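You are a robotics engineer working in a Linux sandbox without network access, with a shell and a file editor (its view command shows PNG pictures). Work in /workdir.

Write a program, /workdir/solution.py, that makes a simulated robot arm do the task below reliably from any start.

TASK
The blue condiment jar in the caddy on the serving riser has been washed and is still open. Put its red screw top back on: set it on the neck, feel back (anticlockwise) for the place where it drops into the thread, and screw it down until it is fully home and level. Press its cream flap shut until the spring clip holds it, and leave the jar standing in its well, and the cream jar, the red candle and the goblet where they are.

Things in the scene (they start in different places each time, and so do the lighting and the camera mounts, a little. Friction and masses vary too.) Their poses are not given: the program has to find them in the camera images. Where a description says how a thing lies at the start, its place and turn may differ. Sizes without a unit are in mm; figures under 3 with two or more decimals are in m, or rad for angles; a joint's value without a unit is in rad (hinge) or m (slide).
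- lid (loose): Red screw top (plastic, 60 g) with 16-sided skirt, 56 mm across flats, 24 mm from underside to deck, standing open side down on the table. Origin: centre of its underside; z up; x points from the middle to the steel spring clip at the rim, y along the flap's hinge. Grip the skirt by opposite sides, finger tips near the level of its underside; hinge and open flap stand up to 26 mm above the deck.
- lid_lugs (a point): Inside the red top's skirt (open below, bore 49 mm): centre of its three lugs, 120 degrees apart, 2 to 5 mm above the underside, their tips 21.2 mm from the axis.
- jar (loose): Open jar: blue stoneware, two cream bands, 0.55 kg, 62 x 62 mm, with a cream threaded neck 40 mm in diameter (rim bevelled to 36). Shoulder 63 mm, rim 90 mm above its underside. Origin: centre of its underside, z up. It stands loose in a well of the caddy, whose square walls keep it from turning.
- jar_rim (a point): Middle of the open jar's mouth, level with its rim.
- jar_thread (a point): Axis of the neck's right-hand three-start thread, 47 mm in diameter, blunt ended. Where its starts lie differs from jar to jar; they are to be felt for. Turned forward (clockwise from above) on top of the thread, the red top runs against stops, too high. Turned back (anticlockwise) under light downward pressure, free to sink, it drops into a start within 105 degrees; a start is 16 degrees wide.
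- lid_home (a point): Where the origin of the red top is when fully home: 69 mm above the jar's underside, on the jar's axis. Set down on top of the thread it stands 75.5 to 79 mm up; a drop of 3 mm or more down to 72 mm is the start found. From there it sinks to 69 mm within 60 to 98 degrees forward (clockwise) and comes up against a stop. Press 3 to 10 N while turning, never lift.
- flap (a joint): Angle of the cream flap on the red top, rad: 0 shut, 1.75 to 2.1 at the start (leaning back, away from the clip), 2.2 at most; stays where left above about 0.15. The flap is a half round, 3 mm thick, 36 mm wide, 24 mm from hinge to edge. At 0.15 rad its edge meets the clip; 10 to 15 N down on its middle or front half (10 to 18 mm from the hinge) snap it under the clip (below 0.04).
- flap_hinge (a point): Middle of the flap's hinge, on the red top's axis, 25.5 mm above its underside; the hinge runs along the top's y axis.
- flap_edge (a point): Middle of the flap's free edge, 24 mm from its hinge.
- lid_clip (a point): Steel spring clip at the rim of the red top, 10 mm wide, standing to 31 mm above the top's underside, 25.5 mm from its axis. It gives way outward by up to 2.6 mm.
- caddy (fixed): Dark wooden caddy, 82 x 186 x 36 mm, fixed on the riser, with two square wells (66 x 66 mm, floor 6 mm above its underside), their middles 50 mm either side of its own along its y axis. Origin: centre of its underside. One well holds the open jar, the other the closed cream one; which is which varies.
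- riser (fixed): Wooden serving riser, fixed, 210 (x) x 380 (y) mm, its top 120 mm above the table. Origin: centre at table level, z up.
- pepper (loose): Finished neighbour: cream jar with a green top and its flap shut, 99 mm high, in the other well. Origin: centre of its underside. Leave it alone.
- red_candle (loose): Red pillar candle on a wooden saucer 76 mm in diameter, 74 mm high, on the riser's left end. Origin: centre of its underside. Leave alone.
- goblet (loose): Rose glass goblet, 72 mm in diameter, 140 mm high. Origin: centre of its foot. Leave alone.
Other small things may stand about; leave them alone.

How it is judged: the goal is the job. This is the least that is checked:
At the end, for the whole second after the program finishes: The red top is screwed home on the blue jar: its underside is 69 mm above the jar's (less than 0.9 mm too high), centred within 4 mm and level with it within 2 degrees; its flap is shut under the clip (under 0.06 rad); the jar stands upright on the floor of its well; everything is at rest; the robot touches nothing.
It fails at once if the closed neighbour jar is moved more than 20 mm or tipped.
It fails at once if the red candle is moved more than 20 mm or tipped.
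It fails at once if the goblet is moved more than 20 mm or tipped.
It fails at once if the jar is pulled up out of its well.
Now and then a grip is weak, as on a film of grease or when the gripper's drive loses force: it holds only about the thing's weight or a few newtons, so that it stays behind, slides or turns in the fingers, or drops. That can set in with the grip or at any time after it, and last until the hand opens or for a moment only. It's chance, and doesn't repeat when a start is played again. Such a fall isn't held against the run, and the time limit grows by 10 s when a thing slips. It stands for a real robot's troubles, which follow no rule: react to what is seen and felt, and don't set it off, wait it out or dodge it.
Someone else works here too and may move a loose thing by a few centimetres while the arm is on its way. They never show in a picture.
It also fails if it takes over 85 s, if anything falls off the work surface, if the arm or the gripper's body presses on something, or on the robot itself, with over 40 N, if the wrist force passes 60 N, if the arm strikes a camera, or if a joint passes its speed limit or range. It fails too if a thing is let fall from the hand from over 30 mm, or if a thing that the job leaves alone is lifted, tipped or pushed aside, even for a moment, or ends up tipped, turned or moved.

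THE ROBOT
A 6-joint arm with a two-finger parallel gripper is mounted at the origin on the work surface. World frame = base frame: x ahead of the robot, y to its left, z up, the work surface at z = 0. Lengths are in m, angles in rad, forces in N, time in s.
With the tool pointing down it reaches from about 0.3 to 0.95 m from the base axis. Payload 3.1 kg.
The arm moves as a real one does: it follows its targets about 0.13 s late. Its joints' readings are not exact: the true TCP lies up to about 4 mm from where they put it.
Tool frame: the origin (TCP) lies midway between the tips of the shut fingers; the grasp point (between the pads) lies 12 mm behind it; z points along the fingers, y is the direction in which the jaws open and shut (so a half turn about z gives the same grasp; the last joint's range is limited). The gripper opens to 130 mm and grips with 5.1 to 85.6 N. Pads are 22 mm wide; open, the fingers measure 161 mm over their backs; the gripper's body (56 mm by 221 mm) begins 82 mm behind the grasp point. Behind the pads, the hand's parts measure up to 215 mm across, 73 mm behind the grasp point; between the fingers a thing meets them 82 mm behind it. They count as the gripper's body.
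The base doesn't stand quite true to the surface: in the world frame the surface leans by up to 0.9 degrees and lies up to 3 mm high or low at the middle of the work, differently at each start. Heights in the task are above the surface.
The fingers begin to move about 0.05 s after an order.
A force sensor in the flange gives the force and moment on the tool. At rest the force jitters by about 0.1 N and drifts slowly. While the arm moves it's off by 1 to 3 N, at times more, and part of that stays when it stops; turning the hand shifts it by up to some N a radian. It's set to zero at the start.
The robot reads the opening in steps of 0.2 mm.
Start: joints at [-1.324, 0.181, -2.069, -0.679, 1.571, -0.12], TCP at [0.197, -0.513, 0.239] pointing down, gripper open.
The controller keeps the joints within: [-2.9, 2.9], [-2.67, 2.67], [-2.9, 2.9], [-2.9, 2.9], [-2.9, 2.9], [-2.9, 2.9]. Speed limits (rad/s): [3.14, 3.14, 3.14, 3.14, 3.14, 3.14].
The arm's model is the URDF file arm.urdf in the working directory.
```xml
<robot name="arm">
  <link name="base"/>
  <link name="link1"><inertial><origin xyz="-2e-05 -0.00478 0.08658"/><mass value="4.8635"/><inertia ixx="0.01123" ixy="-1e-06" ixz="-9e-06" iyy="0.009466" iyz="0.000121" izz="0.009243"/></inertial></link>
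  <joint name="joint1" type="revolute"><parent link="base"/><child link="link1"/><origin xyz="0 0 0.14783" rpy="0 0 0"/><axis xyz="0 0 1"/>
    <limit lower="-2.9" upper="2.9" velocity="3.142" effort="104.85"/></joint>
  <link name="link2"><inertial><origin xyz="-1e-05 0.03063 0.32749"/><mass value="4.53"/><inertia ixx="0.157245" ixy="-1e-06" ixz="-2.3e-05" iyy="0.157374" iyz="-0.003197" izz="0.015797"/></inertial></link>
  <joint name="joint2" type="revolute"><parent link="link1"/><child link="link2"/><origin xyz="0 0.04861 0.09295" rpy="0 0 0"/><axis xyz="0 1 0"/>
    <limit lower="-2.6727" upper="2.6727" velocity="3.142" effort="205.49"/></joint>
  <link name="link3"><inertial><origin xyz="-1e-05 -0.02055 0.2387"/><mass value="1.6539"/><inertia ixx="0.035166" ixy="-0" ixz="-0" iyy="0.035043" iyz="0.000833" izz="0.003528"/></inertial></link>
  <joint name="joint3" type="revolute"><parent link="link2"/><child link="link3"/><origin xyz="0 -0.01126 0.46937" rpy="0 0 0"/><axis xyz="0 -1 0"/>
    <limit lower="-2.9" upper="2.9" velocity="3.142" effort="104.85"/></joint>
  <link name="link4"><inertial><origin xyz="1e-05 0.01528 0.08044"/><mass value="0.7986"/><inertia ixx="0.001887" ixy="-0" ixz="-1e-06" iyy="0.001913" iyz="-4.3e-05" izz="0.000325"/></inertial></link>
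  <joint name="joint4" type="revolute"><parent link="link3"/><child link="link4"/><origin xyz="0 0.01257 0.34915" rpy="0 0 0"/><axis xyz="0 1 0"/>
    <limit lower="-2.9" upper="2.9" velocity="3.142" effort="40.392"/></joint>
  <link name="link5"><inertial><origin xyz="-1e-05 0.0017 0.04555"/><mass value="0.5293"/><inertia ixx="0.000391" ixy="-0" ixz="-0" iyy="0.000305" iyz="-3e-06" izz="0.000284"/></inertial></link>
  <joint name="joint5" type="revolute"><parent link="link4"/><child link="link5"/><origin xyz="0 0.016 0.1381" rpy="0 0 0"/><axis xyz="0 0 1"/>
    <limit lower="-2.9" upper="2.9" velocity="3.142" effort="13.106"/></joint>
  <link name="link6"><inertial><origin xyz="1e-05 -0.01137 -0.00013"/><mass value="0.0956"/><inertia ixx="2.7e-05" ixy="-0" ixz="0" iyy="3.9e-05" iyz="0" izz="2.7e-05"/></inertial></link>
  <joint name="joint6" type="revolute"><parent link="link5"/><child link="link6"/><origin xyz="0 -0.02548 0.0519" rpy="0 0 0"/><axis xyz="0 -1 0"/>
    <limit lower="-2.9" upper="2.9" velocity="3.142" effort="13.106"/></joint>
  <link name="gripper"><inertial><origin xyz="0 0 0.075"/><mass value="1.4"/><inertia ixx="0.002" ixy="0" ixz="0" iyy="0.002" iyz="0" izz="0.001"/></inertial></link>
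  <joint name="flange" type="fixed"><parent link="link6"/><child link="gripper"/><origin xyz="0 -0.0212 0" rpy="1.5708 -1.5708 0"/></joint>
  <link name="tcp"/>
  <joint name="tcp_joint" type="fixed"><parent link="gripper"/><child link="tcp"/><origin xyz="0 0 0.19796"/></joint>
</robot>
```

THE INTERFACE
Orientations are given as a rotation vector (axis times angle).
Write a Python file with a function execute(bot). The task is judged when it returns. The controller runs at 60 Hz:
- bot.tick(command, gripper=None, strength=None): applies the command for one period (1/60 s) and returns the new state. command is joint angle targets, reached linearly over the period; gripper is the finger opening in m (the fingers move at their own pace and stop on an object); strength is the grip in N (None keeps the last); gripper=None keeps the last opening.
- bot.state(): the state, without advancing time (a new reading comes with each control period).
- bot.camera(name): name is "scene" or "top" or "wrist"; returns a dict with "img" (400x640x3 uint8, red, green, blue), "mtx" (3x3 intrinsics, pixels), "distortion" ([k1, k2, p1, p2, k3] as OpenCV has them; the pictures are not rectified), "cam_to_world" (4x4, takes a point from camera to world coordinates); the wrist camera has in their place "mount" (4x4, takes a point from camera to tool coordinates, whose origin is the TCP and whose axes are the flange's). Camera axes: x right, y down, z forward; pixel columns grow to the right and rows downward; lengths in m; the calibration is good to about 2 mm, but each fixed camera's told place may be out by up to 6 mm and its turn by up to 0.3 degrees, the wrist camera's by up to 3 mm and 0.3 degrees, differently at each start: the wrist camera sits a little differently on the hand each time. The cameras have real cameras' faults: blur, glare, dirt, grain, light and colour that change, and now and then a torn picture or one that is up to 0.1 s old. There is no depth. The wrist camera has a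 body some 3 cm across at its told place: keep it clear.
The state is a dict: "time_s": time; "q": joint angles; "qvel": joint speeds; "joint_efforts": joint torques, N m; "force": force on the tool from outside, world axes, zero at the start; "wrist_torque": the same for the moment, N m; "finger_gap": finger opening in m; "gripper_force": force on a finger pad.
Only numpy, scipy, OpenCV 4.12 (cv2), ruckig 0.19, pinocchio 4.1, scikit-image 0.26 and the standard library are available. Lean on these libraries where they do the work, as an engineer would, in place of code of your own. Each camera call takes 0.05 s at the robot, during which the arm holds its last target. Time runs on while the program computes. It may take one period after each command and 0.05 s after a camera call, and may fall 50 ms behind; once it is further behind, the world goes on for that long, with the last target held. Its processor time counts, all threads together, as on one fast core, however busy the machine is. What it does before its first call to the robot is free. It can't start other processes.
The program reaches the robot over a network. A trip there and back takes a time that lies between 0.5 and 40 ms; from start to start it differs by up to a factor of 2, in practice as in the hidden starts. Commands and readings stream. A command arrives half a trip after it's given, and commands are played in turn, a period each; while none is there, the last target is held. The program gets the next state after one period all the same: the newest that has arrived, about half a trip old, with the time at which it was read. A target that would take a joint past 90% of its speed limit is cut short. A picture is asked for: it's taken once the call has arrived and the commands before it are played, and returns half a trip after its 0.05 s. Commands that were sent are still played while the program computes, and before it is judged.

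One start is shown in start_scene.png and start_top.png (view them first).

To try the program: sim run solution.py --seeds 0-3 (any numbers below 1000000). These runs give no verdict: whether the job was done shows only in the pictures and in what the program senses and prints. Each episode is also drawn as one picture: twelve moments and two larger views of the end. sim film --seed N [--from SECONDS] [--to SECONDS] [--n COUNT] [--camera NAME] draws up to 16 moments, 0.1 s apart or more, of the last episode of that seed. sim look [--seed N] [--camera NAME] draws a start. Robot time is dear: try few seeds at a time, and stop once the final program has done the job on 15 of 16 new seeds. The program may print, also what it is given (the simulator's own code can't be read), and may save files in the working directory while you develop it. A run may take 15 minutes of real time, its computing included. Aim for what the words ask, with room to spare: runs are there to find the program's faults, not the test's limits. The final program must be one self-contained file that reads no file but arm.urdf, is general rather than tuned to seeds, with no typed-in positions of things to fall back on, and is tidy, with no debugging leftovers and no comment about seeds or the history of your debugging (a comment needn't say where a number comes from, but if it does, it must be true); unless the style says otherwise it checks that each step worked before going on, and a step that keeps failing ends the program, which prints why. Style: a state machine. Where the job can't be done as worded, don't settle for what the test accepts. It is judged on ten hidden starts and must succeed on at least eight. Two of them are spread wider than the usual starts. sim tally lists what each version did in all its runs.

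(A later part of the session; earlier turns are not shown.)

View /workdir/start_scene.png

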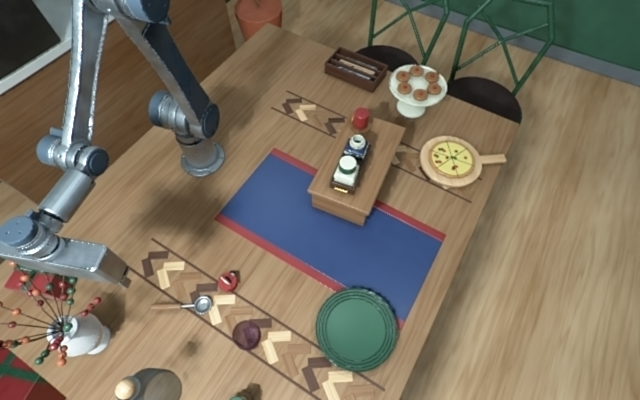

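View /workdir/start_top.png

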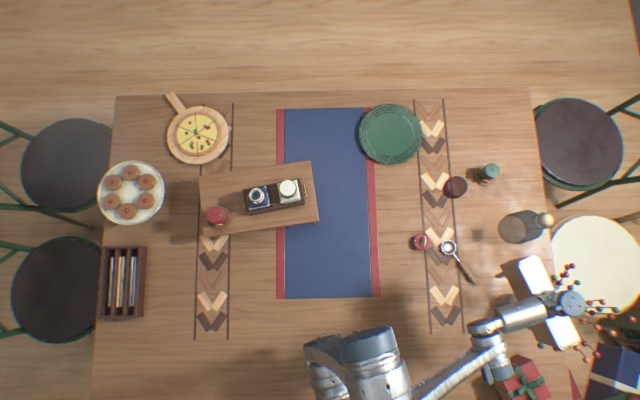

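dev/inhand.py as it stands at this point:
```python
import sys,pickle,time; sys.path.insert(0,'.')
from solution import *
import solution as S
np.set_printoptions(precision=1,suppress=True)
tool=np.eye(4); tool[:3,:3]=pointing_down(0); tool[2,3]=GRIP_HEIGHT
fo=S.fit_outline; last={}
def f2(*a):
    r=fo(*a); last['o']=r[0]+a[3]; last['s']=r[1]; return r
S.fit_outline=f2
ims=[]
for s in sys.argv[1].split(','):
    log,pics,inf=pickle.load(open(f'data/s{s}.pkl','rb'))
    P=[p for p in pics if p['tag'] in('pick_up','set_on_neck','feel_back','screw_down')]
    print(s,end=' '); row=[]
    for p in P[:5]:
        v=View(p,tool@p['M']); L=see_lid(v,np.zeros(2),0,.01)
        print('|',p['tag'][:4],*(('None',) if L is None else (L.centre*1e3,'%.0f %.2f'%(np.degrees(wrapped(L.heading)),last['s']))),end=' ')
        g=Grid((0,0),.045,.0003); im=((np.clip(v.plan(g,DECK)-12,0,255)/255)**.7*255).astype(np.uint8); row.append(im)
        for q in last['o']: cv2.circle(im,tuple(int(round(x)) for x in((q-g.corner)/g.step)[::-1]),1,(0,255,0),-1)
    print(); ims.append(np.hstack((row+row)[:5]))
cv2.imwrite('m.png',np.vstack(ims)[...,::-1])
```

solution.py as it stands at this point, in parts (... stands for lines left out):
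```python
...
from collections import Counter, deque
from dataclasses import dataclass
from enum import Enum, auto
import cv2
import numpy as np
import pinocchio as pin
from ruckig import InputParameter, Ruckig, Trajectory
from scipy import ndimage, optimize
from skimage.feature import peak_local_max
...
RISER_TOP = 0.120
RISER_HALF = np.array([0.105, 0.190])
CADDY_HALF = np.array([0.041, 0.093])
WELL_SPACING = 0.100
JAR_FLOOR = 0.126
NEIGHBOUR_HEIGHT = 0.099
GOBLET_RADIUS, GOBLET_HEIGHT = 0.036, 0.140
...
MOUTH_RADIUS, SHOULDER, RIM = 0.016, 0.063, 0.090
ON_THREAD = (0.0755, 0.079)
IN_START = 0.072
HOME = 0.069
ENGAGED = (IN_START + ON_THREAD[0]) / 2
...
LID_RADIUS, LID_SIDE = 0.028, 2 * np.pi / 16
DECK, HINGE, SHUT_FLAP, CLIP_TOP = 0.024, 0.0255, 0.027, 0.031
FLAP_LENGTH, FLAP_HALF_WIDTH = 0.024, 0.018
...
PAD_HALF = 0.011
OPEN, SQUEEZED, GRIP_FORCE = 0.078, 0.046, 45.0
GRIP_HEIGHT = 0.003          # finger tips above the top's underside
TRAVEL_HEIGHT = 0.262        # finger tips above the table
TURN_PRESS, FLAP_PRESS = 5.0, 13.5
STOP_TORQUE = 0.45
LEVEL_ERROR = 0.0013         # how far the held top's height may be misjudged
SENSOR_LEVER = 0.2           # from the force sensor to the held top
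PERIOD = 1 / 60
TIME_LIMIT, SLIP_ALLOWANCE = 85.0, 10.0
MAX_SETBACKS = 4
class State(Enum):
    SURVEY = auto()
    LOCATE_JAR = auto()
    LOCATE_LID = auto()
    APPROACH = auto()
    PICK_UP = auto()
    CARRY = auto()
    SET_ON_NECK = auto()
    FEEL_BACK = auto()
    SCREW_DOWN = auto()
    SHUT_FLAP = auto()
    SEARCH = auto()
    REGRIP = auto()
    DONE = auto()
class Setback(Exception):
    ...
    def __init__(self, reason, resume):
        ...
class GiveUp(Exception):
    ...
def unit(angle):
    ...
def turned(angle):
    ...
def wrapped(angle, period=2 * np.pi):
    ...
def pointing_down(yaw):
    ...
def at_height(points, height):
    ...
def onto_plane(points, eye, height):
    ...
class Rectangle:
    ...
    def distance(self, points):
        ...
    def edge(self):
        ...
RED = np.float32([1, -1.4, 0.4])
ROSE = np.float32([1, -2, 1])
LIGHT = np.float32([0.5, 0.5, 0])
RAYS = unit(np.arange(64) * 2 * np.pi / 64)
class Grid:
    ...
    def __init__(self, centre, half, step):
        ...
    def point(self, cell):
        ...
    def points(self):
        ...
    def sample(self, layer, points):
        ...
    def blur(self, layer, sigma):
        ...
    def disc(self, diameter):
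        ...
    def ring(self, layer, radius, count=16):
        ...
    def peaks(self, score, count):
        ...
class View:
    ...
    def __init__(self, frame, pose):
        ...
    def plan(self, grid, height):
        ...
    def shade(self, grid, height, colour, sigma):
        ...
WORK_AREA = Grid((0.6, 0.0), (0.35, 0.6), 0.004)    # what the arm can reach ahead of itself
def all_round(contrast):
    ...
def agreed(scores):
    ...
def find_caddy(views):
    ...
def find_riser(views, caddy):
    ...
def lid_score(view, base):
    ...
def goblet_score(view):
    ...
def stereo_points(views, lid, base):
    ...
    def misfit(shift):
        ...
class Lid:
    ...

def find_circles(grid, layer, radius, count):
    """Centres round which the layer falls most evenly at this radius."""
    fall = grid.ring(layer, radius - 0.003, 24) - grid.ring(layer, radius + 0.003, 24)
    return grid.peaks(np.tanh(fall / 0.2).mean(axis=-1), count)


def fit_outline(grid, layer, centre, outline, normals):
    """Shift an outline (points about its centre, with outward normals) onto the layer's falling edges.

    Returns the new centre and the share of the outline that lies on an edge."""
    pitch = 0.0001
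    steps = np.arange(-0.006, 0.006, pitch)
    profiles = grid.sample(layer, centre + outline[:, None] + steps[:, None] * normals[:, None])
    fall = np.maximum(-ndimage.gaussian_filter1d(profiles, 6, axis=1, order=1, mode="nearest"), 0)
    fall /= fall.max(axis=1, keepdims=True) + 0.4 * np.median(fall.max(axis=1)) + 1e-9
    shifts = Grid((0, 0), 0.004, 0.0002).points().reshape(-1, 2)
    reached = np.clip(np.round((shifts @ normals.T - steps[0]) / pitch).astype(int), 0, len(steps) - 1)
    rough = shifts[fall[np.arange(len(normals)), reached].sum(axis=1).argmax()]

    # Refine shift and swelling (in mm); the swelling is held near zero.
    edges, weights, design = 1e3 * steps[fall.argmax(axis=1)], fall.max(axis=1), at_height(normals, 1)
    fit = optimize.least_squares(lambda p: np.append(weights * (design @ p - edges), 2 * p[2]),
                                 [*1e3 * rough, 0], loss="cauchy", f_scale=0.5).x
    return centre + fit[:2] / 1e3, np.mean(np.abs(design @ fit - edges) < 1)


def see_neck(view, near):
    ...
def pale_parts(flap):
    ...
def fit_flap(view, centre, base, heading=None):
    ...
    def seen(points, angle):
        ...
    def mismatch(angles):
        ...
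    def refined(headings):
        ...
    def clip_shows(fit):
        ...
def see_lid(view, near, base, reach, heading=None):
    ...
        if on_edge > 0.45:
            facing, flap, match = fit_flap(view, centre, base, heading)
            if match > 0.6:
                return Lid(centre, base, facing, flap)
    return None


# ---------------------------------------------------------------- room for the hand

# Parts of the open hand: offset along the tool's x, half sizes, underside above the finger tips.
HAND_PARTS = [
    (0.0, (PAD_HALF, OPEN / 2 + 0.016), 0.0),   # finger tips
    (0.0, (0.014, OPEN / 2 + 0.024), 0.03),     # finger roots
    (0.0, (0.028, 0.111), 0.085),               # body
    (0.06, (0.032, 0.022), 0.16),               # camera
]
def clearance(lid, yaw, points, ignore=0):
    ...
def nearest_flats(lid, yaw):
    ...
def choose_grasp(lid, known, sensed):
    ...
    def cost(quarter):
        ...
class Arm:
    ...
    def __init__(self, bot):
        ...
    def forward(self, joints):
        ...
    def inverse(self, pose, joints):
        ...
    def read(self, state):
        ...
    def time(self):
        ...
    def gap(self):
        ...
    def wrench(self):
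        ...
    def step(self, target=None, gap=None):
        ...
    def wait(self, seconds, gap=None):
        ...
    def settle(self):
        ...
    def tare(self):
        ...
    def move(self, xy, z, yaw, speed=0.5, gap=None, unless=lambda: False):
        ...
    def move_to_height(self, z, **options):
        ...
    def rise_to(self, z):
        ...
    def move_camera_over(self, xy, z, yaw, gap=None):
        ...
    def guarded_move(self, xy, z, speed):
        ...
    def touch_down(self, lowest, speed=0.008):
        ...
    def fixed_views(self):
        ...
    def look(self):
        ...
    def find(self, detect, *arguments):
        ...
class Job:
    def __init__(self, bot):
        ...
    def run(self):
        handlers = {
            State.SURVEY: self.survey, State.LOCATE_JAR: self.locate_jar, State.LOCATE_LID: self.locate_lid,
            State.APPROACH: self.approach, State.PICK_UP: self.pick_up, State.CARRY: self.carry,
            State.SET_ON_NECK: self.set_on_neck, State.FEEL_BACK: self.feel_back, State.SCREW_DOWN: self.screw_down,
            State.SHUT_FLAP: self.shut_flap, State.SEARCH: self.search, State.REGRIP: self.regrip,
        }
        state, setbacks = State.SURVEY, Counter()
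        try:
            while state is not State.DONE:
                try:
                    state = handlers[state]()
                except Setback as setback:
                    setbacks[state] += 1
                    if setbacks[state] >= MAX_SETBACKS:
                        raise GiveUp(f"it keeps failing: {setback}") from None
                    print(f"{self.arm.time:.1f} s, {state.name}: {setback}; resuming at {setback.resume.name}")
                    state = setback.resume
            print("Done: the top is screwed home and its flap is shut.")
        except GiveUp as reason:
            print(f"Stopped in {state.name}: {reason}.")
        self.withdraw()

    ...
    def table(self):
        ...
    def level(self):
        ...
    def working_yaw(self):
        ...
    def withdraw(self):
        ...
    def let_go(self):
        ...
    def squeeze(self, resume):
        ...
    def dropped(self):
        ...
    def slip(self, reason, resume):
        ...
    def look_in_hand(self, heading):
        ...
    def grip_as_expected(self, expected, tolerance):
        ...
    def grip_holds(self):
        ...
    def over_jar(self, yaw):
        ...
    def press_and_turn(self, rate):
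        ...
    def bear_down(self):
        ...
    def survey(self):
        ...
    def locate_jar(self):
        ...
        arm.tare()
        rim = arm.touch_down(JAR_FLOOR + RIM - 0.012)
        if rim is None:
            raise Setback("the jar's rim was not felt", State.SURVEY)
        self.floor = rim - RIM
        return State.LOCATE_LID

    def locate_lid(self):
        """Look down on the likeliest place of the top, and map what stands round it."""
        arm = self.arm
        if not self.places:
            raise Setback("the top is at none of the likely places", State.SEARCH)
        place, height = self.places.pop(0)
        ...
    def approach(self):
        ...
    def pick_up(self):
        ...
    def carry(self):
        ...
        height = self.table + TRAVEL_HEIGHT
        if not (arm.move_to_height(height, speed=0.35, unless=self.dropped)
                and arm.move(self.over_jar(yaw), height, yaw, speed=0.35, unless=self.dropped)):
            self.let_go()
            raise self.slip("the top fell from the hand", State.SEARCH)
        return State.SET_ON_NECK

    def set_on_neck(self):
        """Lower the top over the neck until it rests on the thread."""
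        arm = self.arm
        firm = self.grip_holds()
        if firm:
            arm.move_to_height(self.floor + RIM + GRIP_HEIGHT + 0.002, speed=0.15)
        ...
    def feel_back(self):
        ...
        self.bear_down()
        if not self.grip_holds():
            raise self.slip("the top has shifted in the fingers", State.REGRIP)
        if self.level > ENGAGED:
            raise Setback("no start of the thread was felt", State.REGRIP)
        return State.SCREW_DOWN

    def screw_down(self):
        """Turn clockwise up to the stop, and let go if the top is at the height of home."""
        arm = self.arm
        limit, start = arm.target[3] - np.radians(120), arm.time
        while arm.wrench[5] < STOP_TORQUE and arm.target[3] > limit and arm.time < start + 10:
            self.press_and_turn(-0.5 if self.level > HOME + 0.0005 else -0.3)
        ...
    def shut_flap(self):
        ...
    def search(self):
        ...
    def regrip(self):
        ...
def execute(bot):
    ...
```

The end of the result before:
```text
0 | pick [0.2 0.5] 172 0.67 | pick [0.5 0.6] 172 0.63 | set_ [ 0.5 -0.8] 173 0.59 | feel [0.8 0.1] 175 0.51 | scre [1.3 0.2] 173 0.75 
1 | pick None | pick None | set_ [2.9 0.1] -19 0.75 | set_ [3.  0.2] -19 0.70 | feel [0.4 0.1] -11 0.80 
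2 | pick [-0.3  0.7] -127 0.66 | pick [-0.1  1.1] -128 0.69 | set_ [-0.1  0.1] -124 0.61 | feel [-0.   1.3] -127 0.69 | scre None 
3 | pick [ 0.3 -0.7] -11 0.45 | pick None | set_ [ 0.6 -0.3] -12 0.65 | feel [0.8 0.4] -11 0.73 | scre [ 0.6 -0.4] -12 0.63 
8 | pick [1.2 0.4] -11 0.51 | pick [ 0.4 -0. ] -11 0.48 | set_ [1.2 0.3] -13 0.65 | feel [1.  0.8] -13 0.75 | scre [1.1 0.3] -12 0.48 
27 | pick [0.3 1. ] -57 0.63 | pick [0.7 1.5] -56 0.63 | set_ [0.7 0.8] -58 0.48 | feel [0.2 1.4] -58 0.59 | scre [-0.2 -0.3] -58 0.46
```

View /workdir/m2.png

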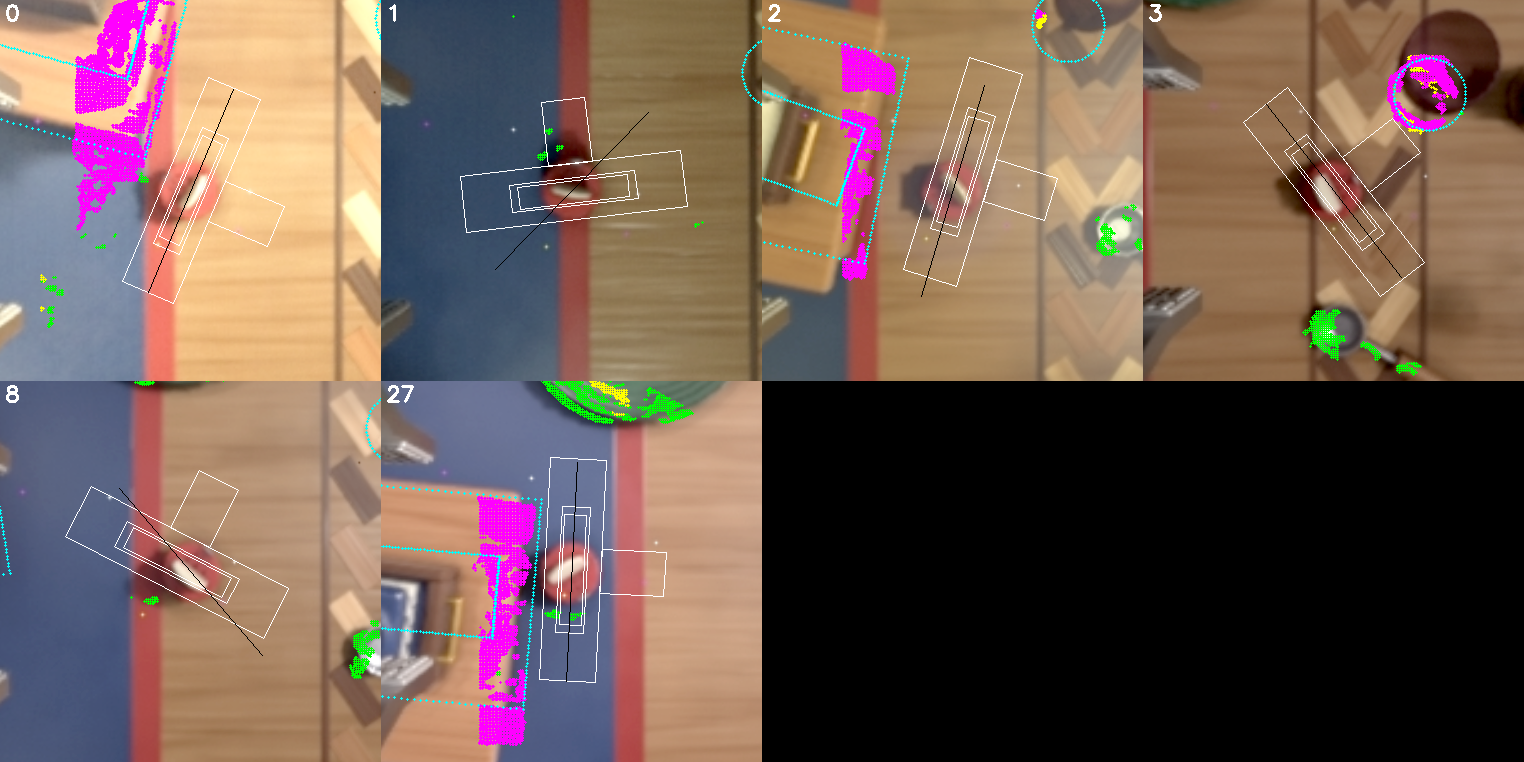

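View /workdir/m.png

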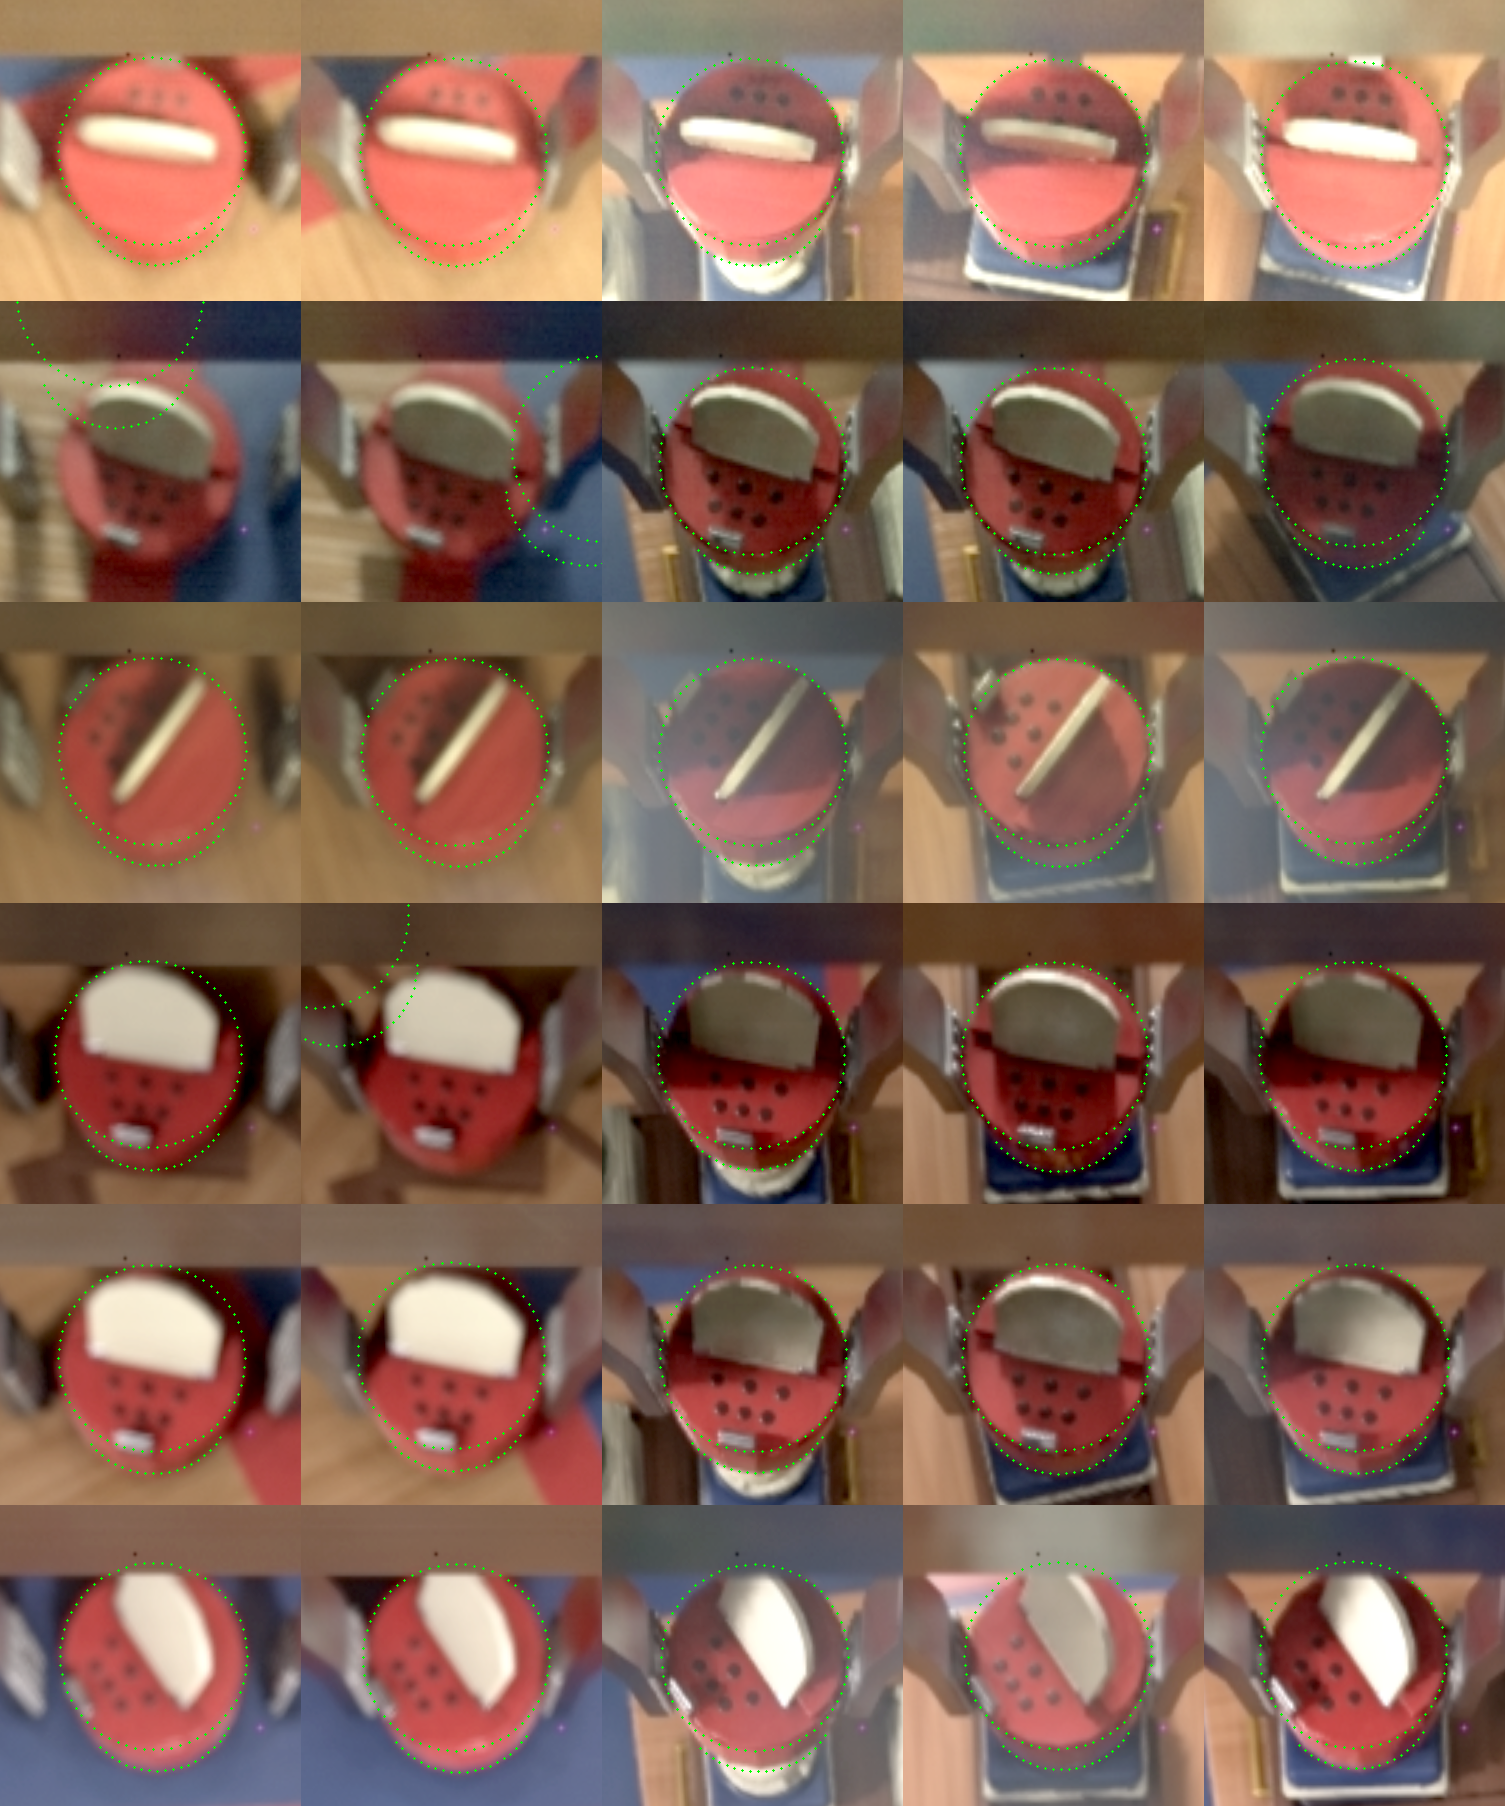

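```bash
cd /workdir; python3 - <<'E'
s=open('solution.py').read()
a=s.index("def fit_outline"); b=s.index("# ---------------------------------------------------------------- room for the hand")
s=s[:a]+'''class Outline:
    """How well an outline (points about a centre, with outward normals) lies on a layer's falling edges."""
    STEPS = np.linspace(-0.008, 0.008, 161)

    def __init__(self, grid, layer, centre, points, normals):
        self.centre, self.normals = centre, normals
        profiles = grid.sample(layer, centre + points[:, None] + self.STEPS[:, None] * normals[:, None])
        fall = np.maximum(-ndimage.gaussian_filter1d(profiles, 8, axis=1, order=1, mode="nearest"), 0)
        self.fall = fall / (fall.max(axis=1, keepdims=True) + 0.4 * np.median(fall.max(axis=1)) + 1e-9)

    def support(self, centres):
        """Between 0 and about 0.7, for the outline moved to these centres."""
        steps = np.interp((centres - self.centre) @ self.normals.T, self.STEPS, np.arange(len(self.STEPS)))
        return self.fall[np.arange(len(self.normals)), np.round(steps).astype(int)].mean(axis=-1)

    def best_centre(self):
        centres = Grid(self.centre, 0.004, 0.0002).points().reshape(-1, 2)
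        return centres[self.support(centres).argmax()]


def see_neck(view, near):
    """Axis of the jar, from the dark that shows through its neck when seen from above, or None."""
    height = JAR_FLOOR + SHOULDER
    wide = Grid(near, 0.06, 0.0015)
    for guess in find_circles(wide, -view.shade(wide, height, LIGHT, 0.0015), MOUTH_RADIUS, 3):
        grid = Grid(guess, 0.03, 0.0005)
        light = np.sqrt(view.plan(grid, height) @ LIGHT)
        outline = Outline(grid, -light, guess, MOUTH_RADIUS * RAYS, RAYS)
        centre = outline.best_centre()
        neck, mouth = (np.median(grid.sample(light, centre + radius * RAYS)) for radius in (0.02, 0.007))
        if outline.support(centre) > 0.5 and neck > 1.05 * mouth:
            return centre
    return None


def pale_parts(flap):
    """Corners of the flap and of the clip, in the top's own frame."""
    arc = FLAP_LENGTH * unit(np.linspace(-np.pi / 2, np.pi / 2, 13))
    along, across = np.insert(turned(flap).T, 1, 0, axis=1)
    face = arc[:, :1] * along + np.clip(arc[:, 1:], -FLAP_HALF_WIDTH, FLAP_HALF_WIDTH) * (0, 1, 0) + (0, 0, HINGE)
    clip = [(x, y, z) for x in (0.0235, 0.0275) for y in (-0.005, 0.005) for z in (DECK + 0.002, CLIP_TOP)]
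    return np.vstack([face + 0.0015 * across, face - 0.0015 * across]), np.array(clip)


class LidFit:
    """Fits the top to one picture: its outline to the edge of the red, flap and clip to what is pale on the deck.

    A pose is (x, y, heading, flap angle)."""
    PATCH = Grid((0, 0), LID_RADIUS, 0.0008)
    ON_DECK = np.linalg.norm(PATCH.points(), axis=-1) < LID_RADIUS - 0.002
    DECK_POINTS = PATCH.points()[ON_DECK]

    def __init__(self, view, guess, base):
        self.eye, self.base = view.eye, base
        self.grid = grid = Grid(guess, 0.048, 0.0006)
        upper = (LID_RADIUS - 0.0005) * RAYS
        lower = onto_plane(at_height(guess + upper, base), view.eye, base + DECK) - guess
        foot_shows = ((lower - upper) * RAYS).sum(axis=1) > 0.002
        self.outline = Outline(grid, view.plan(grid, base + DECK) @ RED, guess,
                               np.vstack([upper, lower[foot_shows]]), np.vstack([RAYS, RAYS[foot_shows]]))
        self.centre = self.outline.best_centre()
        red = view.shade(grid, base + DECK, RED, 0.0005)
        flap_red, deck_red = np.percentile(grid.sample(red, self.centre + self.DECK_POINTS), (4, 60))
        self.paleness = np.clip((deck_red - red) / (deck_red - flap_red + 1e-6), 0, 1).astype(np.float32)

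    def seen(self, points, pose):
        placed = at_height(pose[:2] + points[:, :2] @ turned(pose[2]).T, self.base + points[:, 2])
        return onto_plane(placed, self.eye, self.base + DECK)

    def likeness(self, pose):
        drawn = np.zeros(self.PATCH.shape, np.uint8)
        for part in pale_parts(pose[3]):
            cells = (self.seen(part, pose) - pose[:2] - self.PATCH.corner) / self.PATCH.step
            cv2.fillConvexPoly(drawn, cv2.convexHull((64 * cells[:, ::-1]).astype(np.int32)), 255, cv2.LINE_AA, 6)
        model = self.PATCH.blur(drawn.astype(np.float32), 0.001)[self.ON_DECK]
        picture = self.grid.sample(self.paleness, pose[:2] + self.DECK_POINTS)
        return float(cv2.matchTemplate(picture, model, cv2.TM_CCOEFF_NORMED)[0, 0])

    def score(self, pose):
        return self.likeness(pose) + 0.5 * self.outline.support(pose[:2])

    def clip_shows(self, pose):
        spots = np.array([(0.0245, y, CLIP_TOP - 0.002) for y in (-0.002, 0, 0.002, -0.009, 0.009)])
        values = self.grid.sample(self.paleness, self.seen(spots, pose))
        return values[:3].mean() - values[3:].mean()

    def refined(self, headings):
        start = max((np.array([*self.centre, heading, flap]) for heading in headings for flap in (0.1, 1.1, 1.75, 2.05)),
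                    key=self.likeness)
        scale = np.array([0.002, 0.002, 0.1, 0.1])
        fit = optimize.minimize(lambda step: -self.score(start + scale * step), np.zeros(4), method="Nelder-Mead",
                                options={"initial_simplex": np.eye(5, 4), "xatol": 0.05, "fatol": 0.001, "maxfev": 160})
        return start + scale * fit.x

    def best_pose(self, heading):
        if heading is not None:
            return self.refined([heading])
        # The flap looks much the same from behind, so the clip decides which way the top faces.
        first = self.refined(np.radians(np.arange(0, 360, 15)))
        return max(first, self.refined([first[2] + np.pi]), key=lambda pose: self.score(pose) + 0.3 * self.clip_shows(pose))


def see_lid(view, near, base, reach, heading=None):
    """The top, if it stands upright at this height within about `reach` of `near`, or None."""
    wide = Grid(near, reach + 0.035, 0.002)
    red = view.shade(wide, base + DECK, RED, 0.0015)
    for guess in find_circles(wide, np.maximum(red, np.percentile(red, 30)), LID_RADIUS, 3):
        if np.abs(guess - near).max() < reach + 0.01:
            fit = LidFit(view, guess, base)
            pose = fit.best_pose(heading)
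            if fit.likeness(pose) > 0.6 and fit.outline.support(pose[:2]) > 0.25:
                return Lid(pose[:2], base, pose[2], pose[3])
    return None


'''+s[b:]
open('solution.py','w').write(s)
E
cat > dev/inhand.py <<'E'
import sys,pickle,time; sys.path.insert(0,'.')
from solution import *
import solution as S
np.set_printoptions(precision=1,suppress=True,floatmode='fixed',sign=' ')
tool=np.eye(4); tool[:3,:3]=pointing_down(0); tool[2,3]=GRIP_HEIGHT
bp=LidFit.best_pose; last={}
def f2(s,h):
    r=bp(s,h); last.update(f=s,p=r); return r
LidFit.best_pose=f2
ims=[]
def draw(v,c,z):
    f,p=last['f'],last['p']
    g=Grid(c,.04,.00036); im=((np.clip(v.plan(g,z+DECK)-12,0,255)/255)**.7*255).astype(np.uint8)
    px=lambda q:np.round((q-g.corner)/g.step)[...,::-1].astype(np.int32)
    for q in p[:2]+.028*RAYS: cv2.circle(im,tuple(int(x) for x in px(q)),1,(0,255,0),-1)
    for part in pale_parts(p[3]): cv2.polylines(im,[cv2.convexHull(px(f.seen(part,p)))],True,(0,255,255))
    return im
def txt(L,c,R,y):
    f,p=last['f'],last['p']
    if L is None: return 'None %.2f %.2f'%(f.likeness(p),f.outline.support(p[:2]))
    r=f.refined([p[2]+np.pi]); m=f.score(p)+.3*f.clip_shows(p)-f.score(r)-.3*f.clip_shows(r)
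    return '%s %4.0f f%.2f l%.2f o%.2f m%.2f'%((L.centre-c)@R*1e3,np.degrees(wrapped(L.heading-y)),L.flap,f.likeness(p),f.outline.support(p[:2]),m)
for s in sys.argv[1].split(','):
    log,pics,inf=pickle.load(open(f'data/s{s}.pkl','rb'))
    P=[p for p in pics if p['tag'] in('pick_up','set_on_neck','feel_back','screw_down')][:5]
    print('seed',s); row=[]; T=P[0]['T']; y=np.arctan2(T[1,0],T[0,0]); base=T[2,3]-.003
    for p in ([p for p in pics if p['tag']=='locate_lid'][-1],[p for p in pics if p['tag']=='approach'][-1]):
        v=View(p,p['T']@p['M']); t=time.process_time(); L=see_lid(v,T[:2,3],base,.07); t=time.process_time()-t
        print('  ',p['tag'][:4],txt(L,T[:2,3],turned(y),y),'%.2fs'%t); row.append(draw(v,last['p'][:2],base))
    for p in P:
        v=View(p,tool@p['M']); L=see_lid(v,np.zeros(2),0,.01)
        print('  ',p['tag'][:4],txt(L,0,np.eye(2),0)); row.append(draw(v,(0,0),0))
    p=[p for p in pics if p['tag']=='shut_flap']
    if p: p=p[0]; v=View(p,p['T']@p['M']); L=see_lid(v,inf['jar'],inf['floor']+HOME,.02); print('   flap',txt(L,inf['jar'],np.eye(2),0))
    ims.append(np.hstack((row+row)[:7]))
cv2.imwrite('m.png',np.vstack(ims)[...,::-1])
E
python3 dev/inhand.py 0,1,2,3,8,27
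```

View /workdir/m.png

```text
seed 0
   loca [-0.3  0.2]  169 f1.96 l0.95 o0.64 m0.14 1.78s
   appr [ 1.0  0.6]  172 f1.74 l0.96 o0.57 m0.23 1.65s
   pick [ 0.3  0.5]  172 f1.79 l0.98 o0.56 m0.22
   pick [ 0.5  0.4]  172 f1.79 l0.97 o0.52 m0.18
   set_ [ 0.2 -0.5]  173 f1.79 l0.89 o0.52 m0.11
   feel [ 0.3 -0.2]  175 f1.78 l0.86 o0.50 m0.10
   scre [ 1.0  0.3]  172 f1.79 l0.97 o0.52 m0.20
   flap [ 0.7 -0.4]   82 f1.76 l0.97 o0.53 m0.27
seed 1
   loca [ 2.6  0.9]  -17 f1.90 l0.96 o0.62 m0.49 1.69s
   appr [ 2.8 -0.4]  -19 f1.84 l0.97 o0.58 m0.30 1.64s
   pick None 0.97 0.58
   pick None 0.97 0.58
   set_ [ 3.0 -0.1]  -19 f1.81 l0.98 o0.60 m0.40
   set_ [ 3.1 -0.0]  -19 f1.81 l0.98 o0.60 m0.41
   feel [ 0.6  0.1]  -10 f1.79 l0.97 o0.61 m0.33
   flap [-0.8  0.3]  -31 f1.86 l0.97 o0.64 m0.23
seed 2
   loca [ -4.5 -21.2] -122 f2.01 l0.95 o0.66 m0.16 1.53s
   appr [ 1.3  2.0] -128 f1.59 l0.87 o0.56 m0.07 1.63s
   pick [ 0.4  1.4] -127 f1.72 l0.92 o0.58 m0.20
   pick [ 0.5  1.8] -127 f1.73 l0.91 o0.58 m0.21
   set_ [-0.6  0.3] -124 f1.96 l0.74 o0.50 m0.20
   feel [-0.9  0.8] -125 f1.94 l0.95 o0.58 m0.26
   scre [-0.8  0.4] -123 f1.96 l0.77 o0.44 m0.21
   flap [-0.4  2.3] -145 f2.01 l0.92 o0.55 m0.25
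seed 3
   loca [ 1.2 -0.1]  -11 f2.14 l0.97 o0.62 m0.15 1.63s
   appr [ 1.1 -0.5]  -11 f2.10 l0.97 o0.51 m0.37 1.55s
   pick [ 1.9 -0.8]  -11 f2.12 l0.99 o0.43 m0.21
   pick [ 2.4 -0.3]  -11 f2.11 l0.98 o0.39 m0.28
   set_ [ 0.8 -0.4]  -11 f1.95 l0.95 o0.49 m0.22
   feel [ 0.9  0.3]  -11 f2.02 l0.98 o0.53 m0.32
   scre [ 0.9 -0.2]  -11 f1.98 l0.96 o0.46 m0.29
   flap [ 0.4  0.4]  -14 f2.03 l0.98 o0.62 m0.31
seed 8
   loca [ -0.5 -16.1]  -12 f2.06 l0.97 o0.61 m0.14 1.64s
   appr [ 2.9  0.1]  -12 f2.08 l0.97 o0.46 m0.32 1.66s
   pick [ 3.0  0.4]  -12 f2.04 l0.99 o0.40 m0.28
   pick [ 2.4  0.6]  -11 f2.03 l0.98 o0.38 m0.27
   set_ [ 1.5  0.5]  -13 f1.93 l0.98 o0.54 m0.30
   feel [ 1.1  0.7]  -12 f1.93 l0.97 o0.58 m0.21
   scre [ 1.9  0.8]  -11 f1.93 l0.98 o0.41 m0.30
   flap [ 1.1  0.7]  -13 f1.99 l0.99 o0.60 m0.33
seed 27
   loca [-0.4 -1.4]  -56 f2.10 l0.97 o0.65 m0.16 1.44s
   appr [ 0.6  0.1]  -56 f2.06 l0.98 o0.58 m0.24 1.53s
   pick [ 0.9  0.6]  -56 f2.06 l0.99 o0.50 m0.25
   pick [ 0.8  1.1]  -56 f2.06 l0.99 o0.48 m0.26
   set_ [ 0.1  0.4]  -57 f2.14 l0.97 o0.43 m0.22
   feel [ 0.0  0.9]  -58 f2.02 l0.98 o0.47 m0.31
   scre [ 0.5  0.5]  -57 f2.08 l0.99 o0.42 m0.21
   flap [ 1.1  0.7]  -67 f2.15 l0.97 o0.49 m0.28
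```

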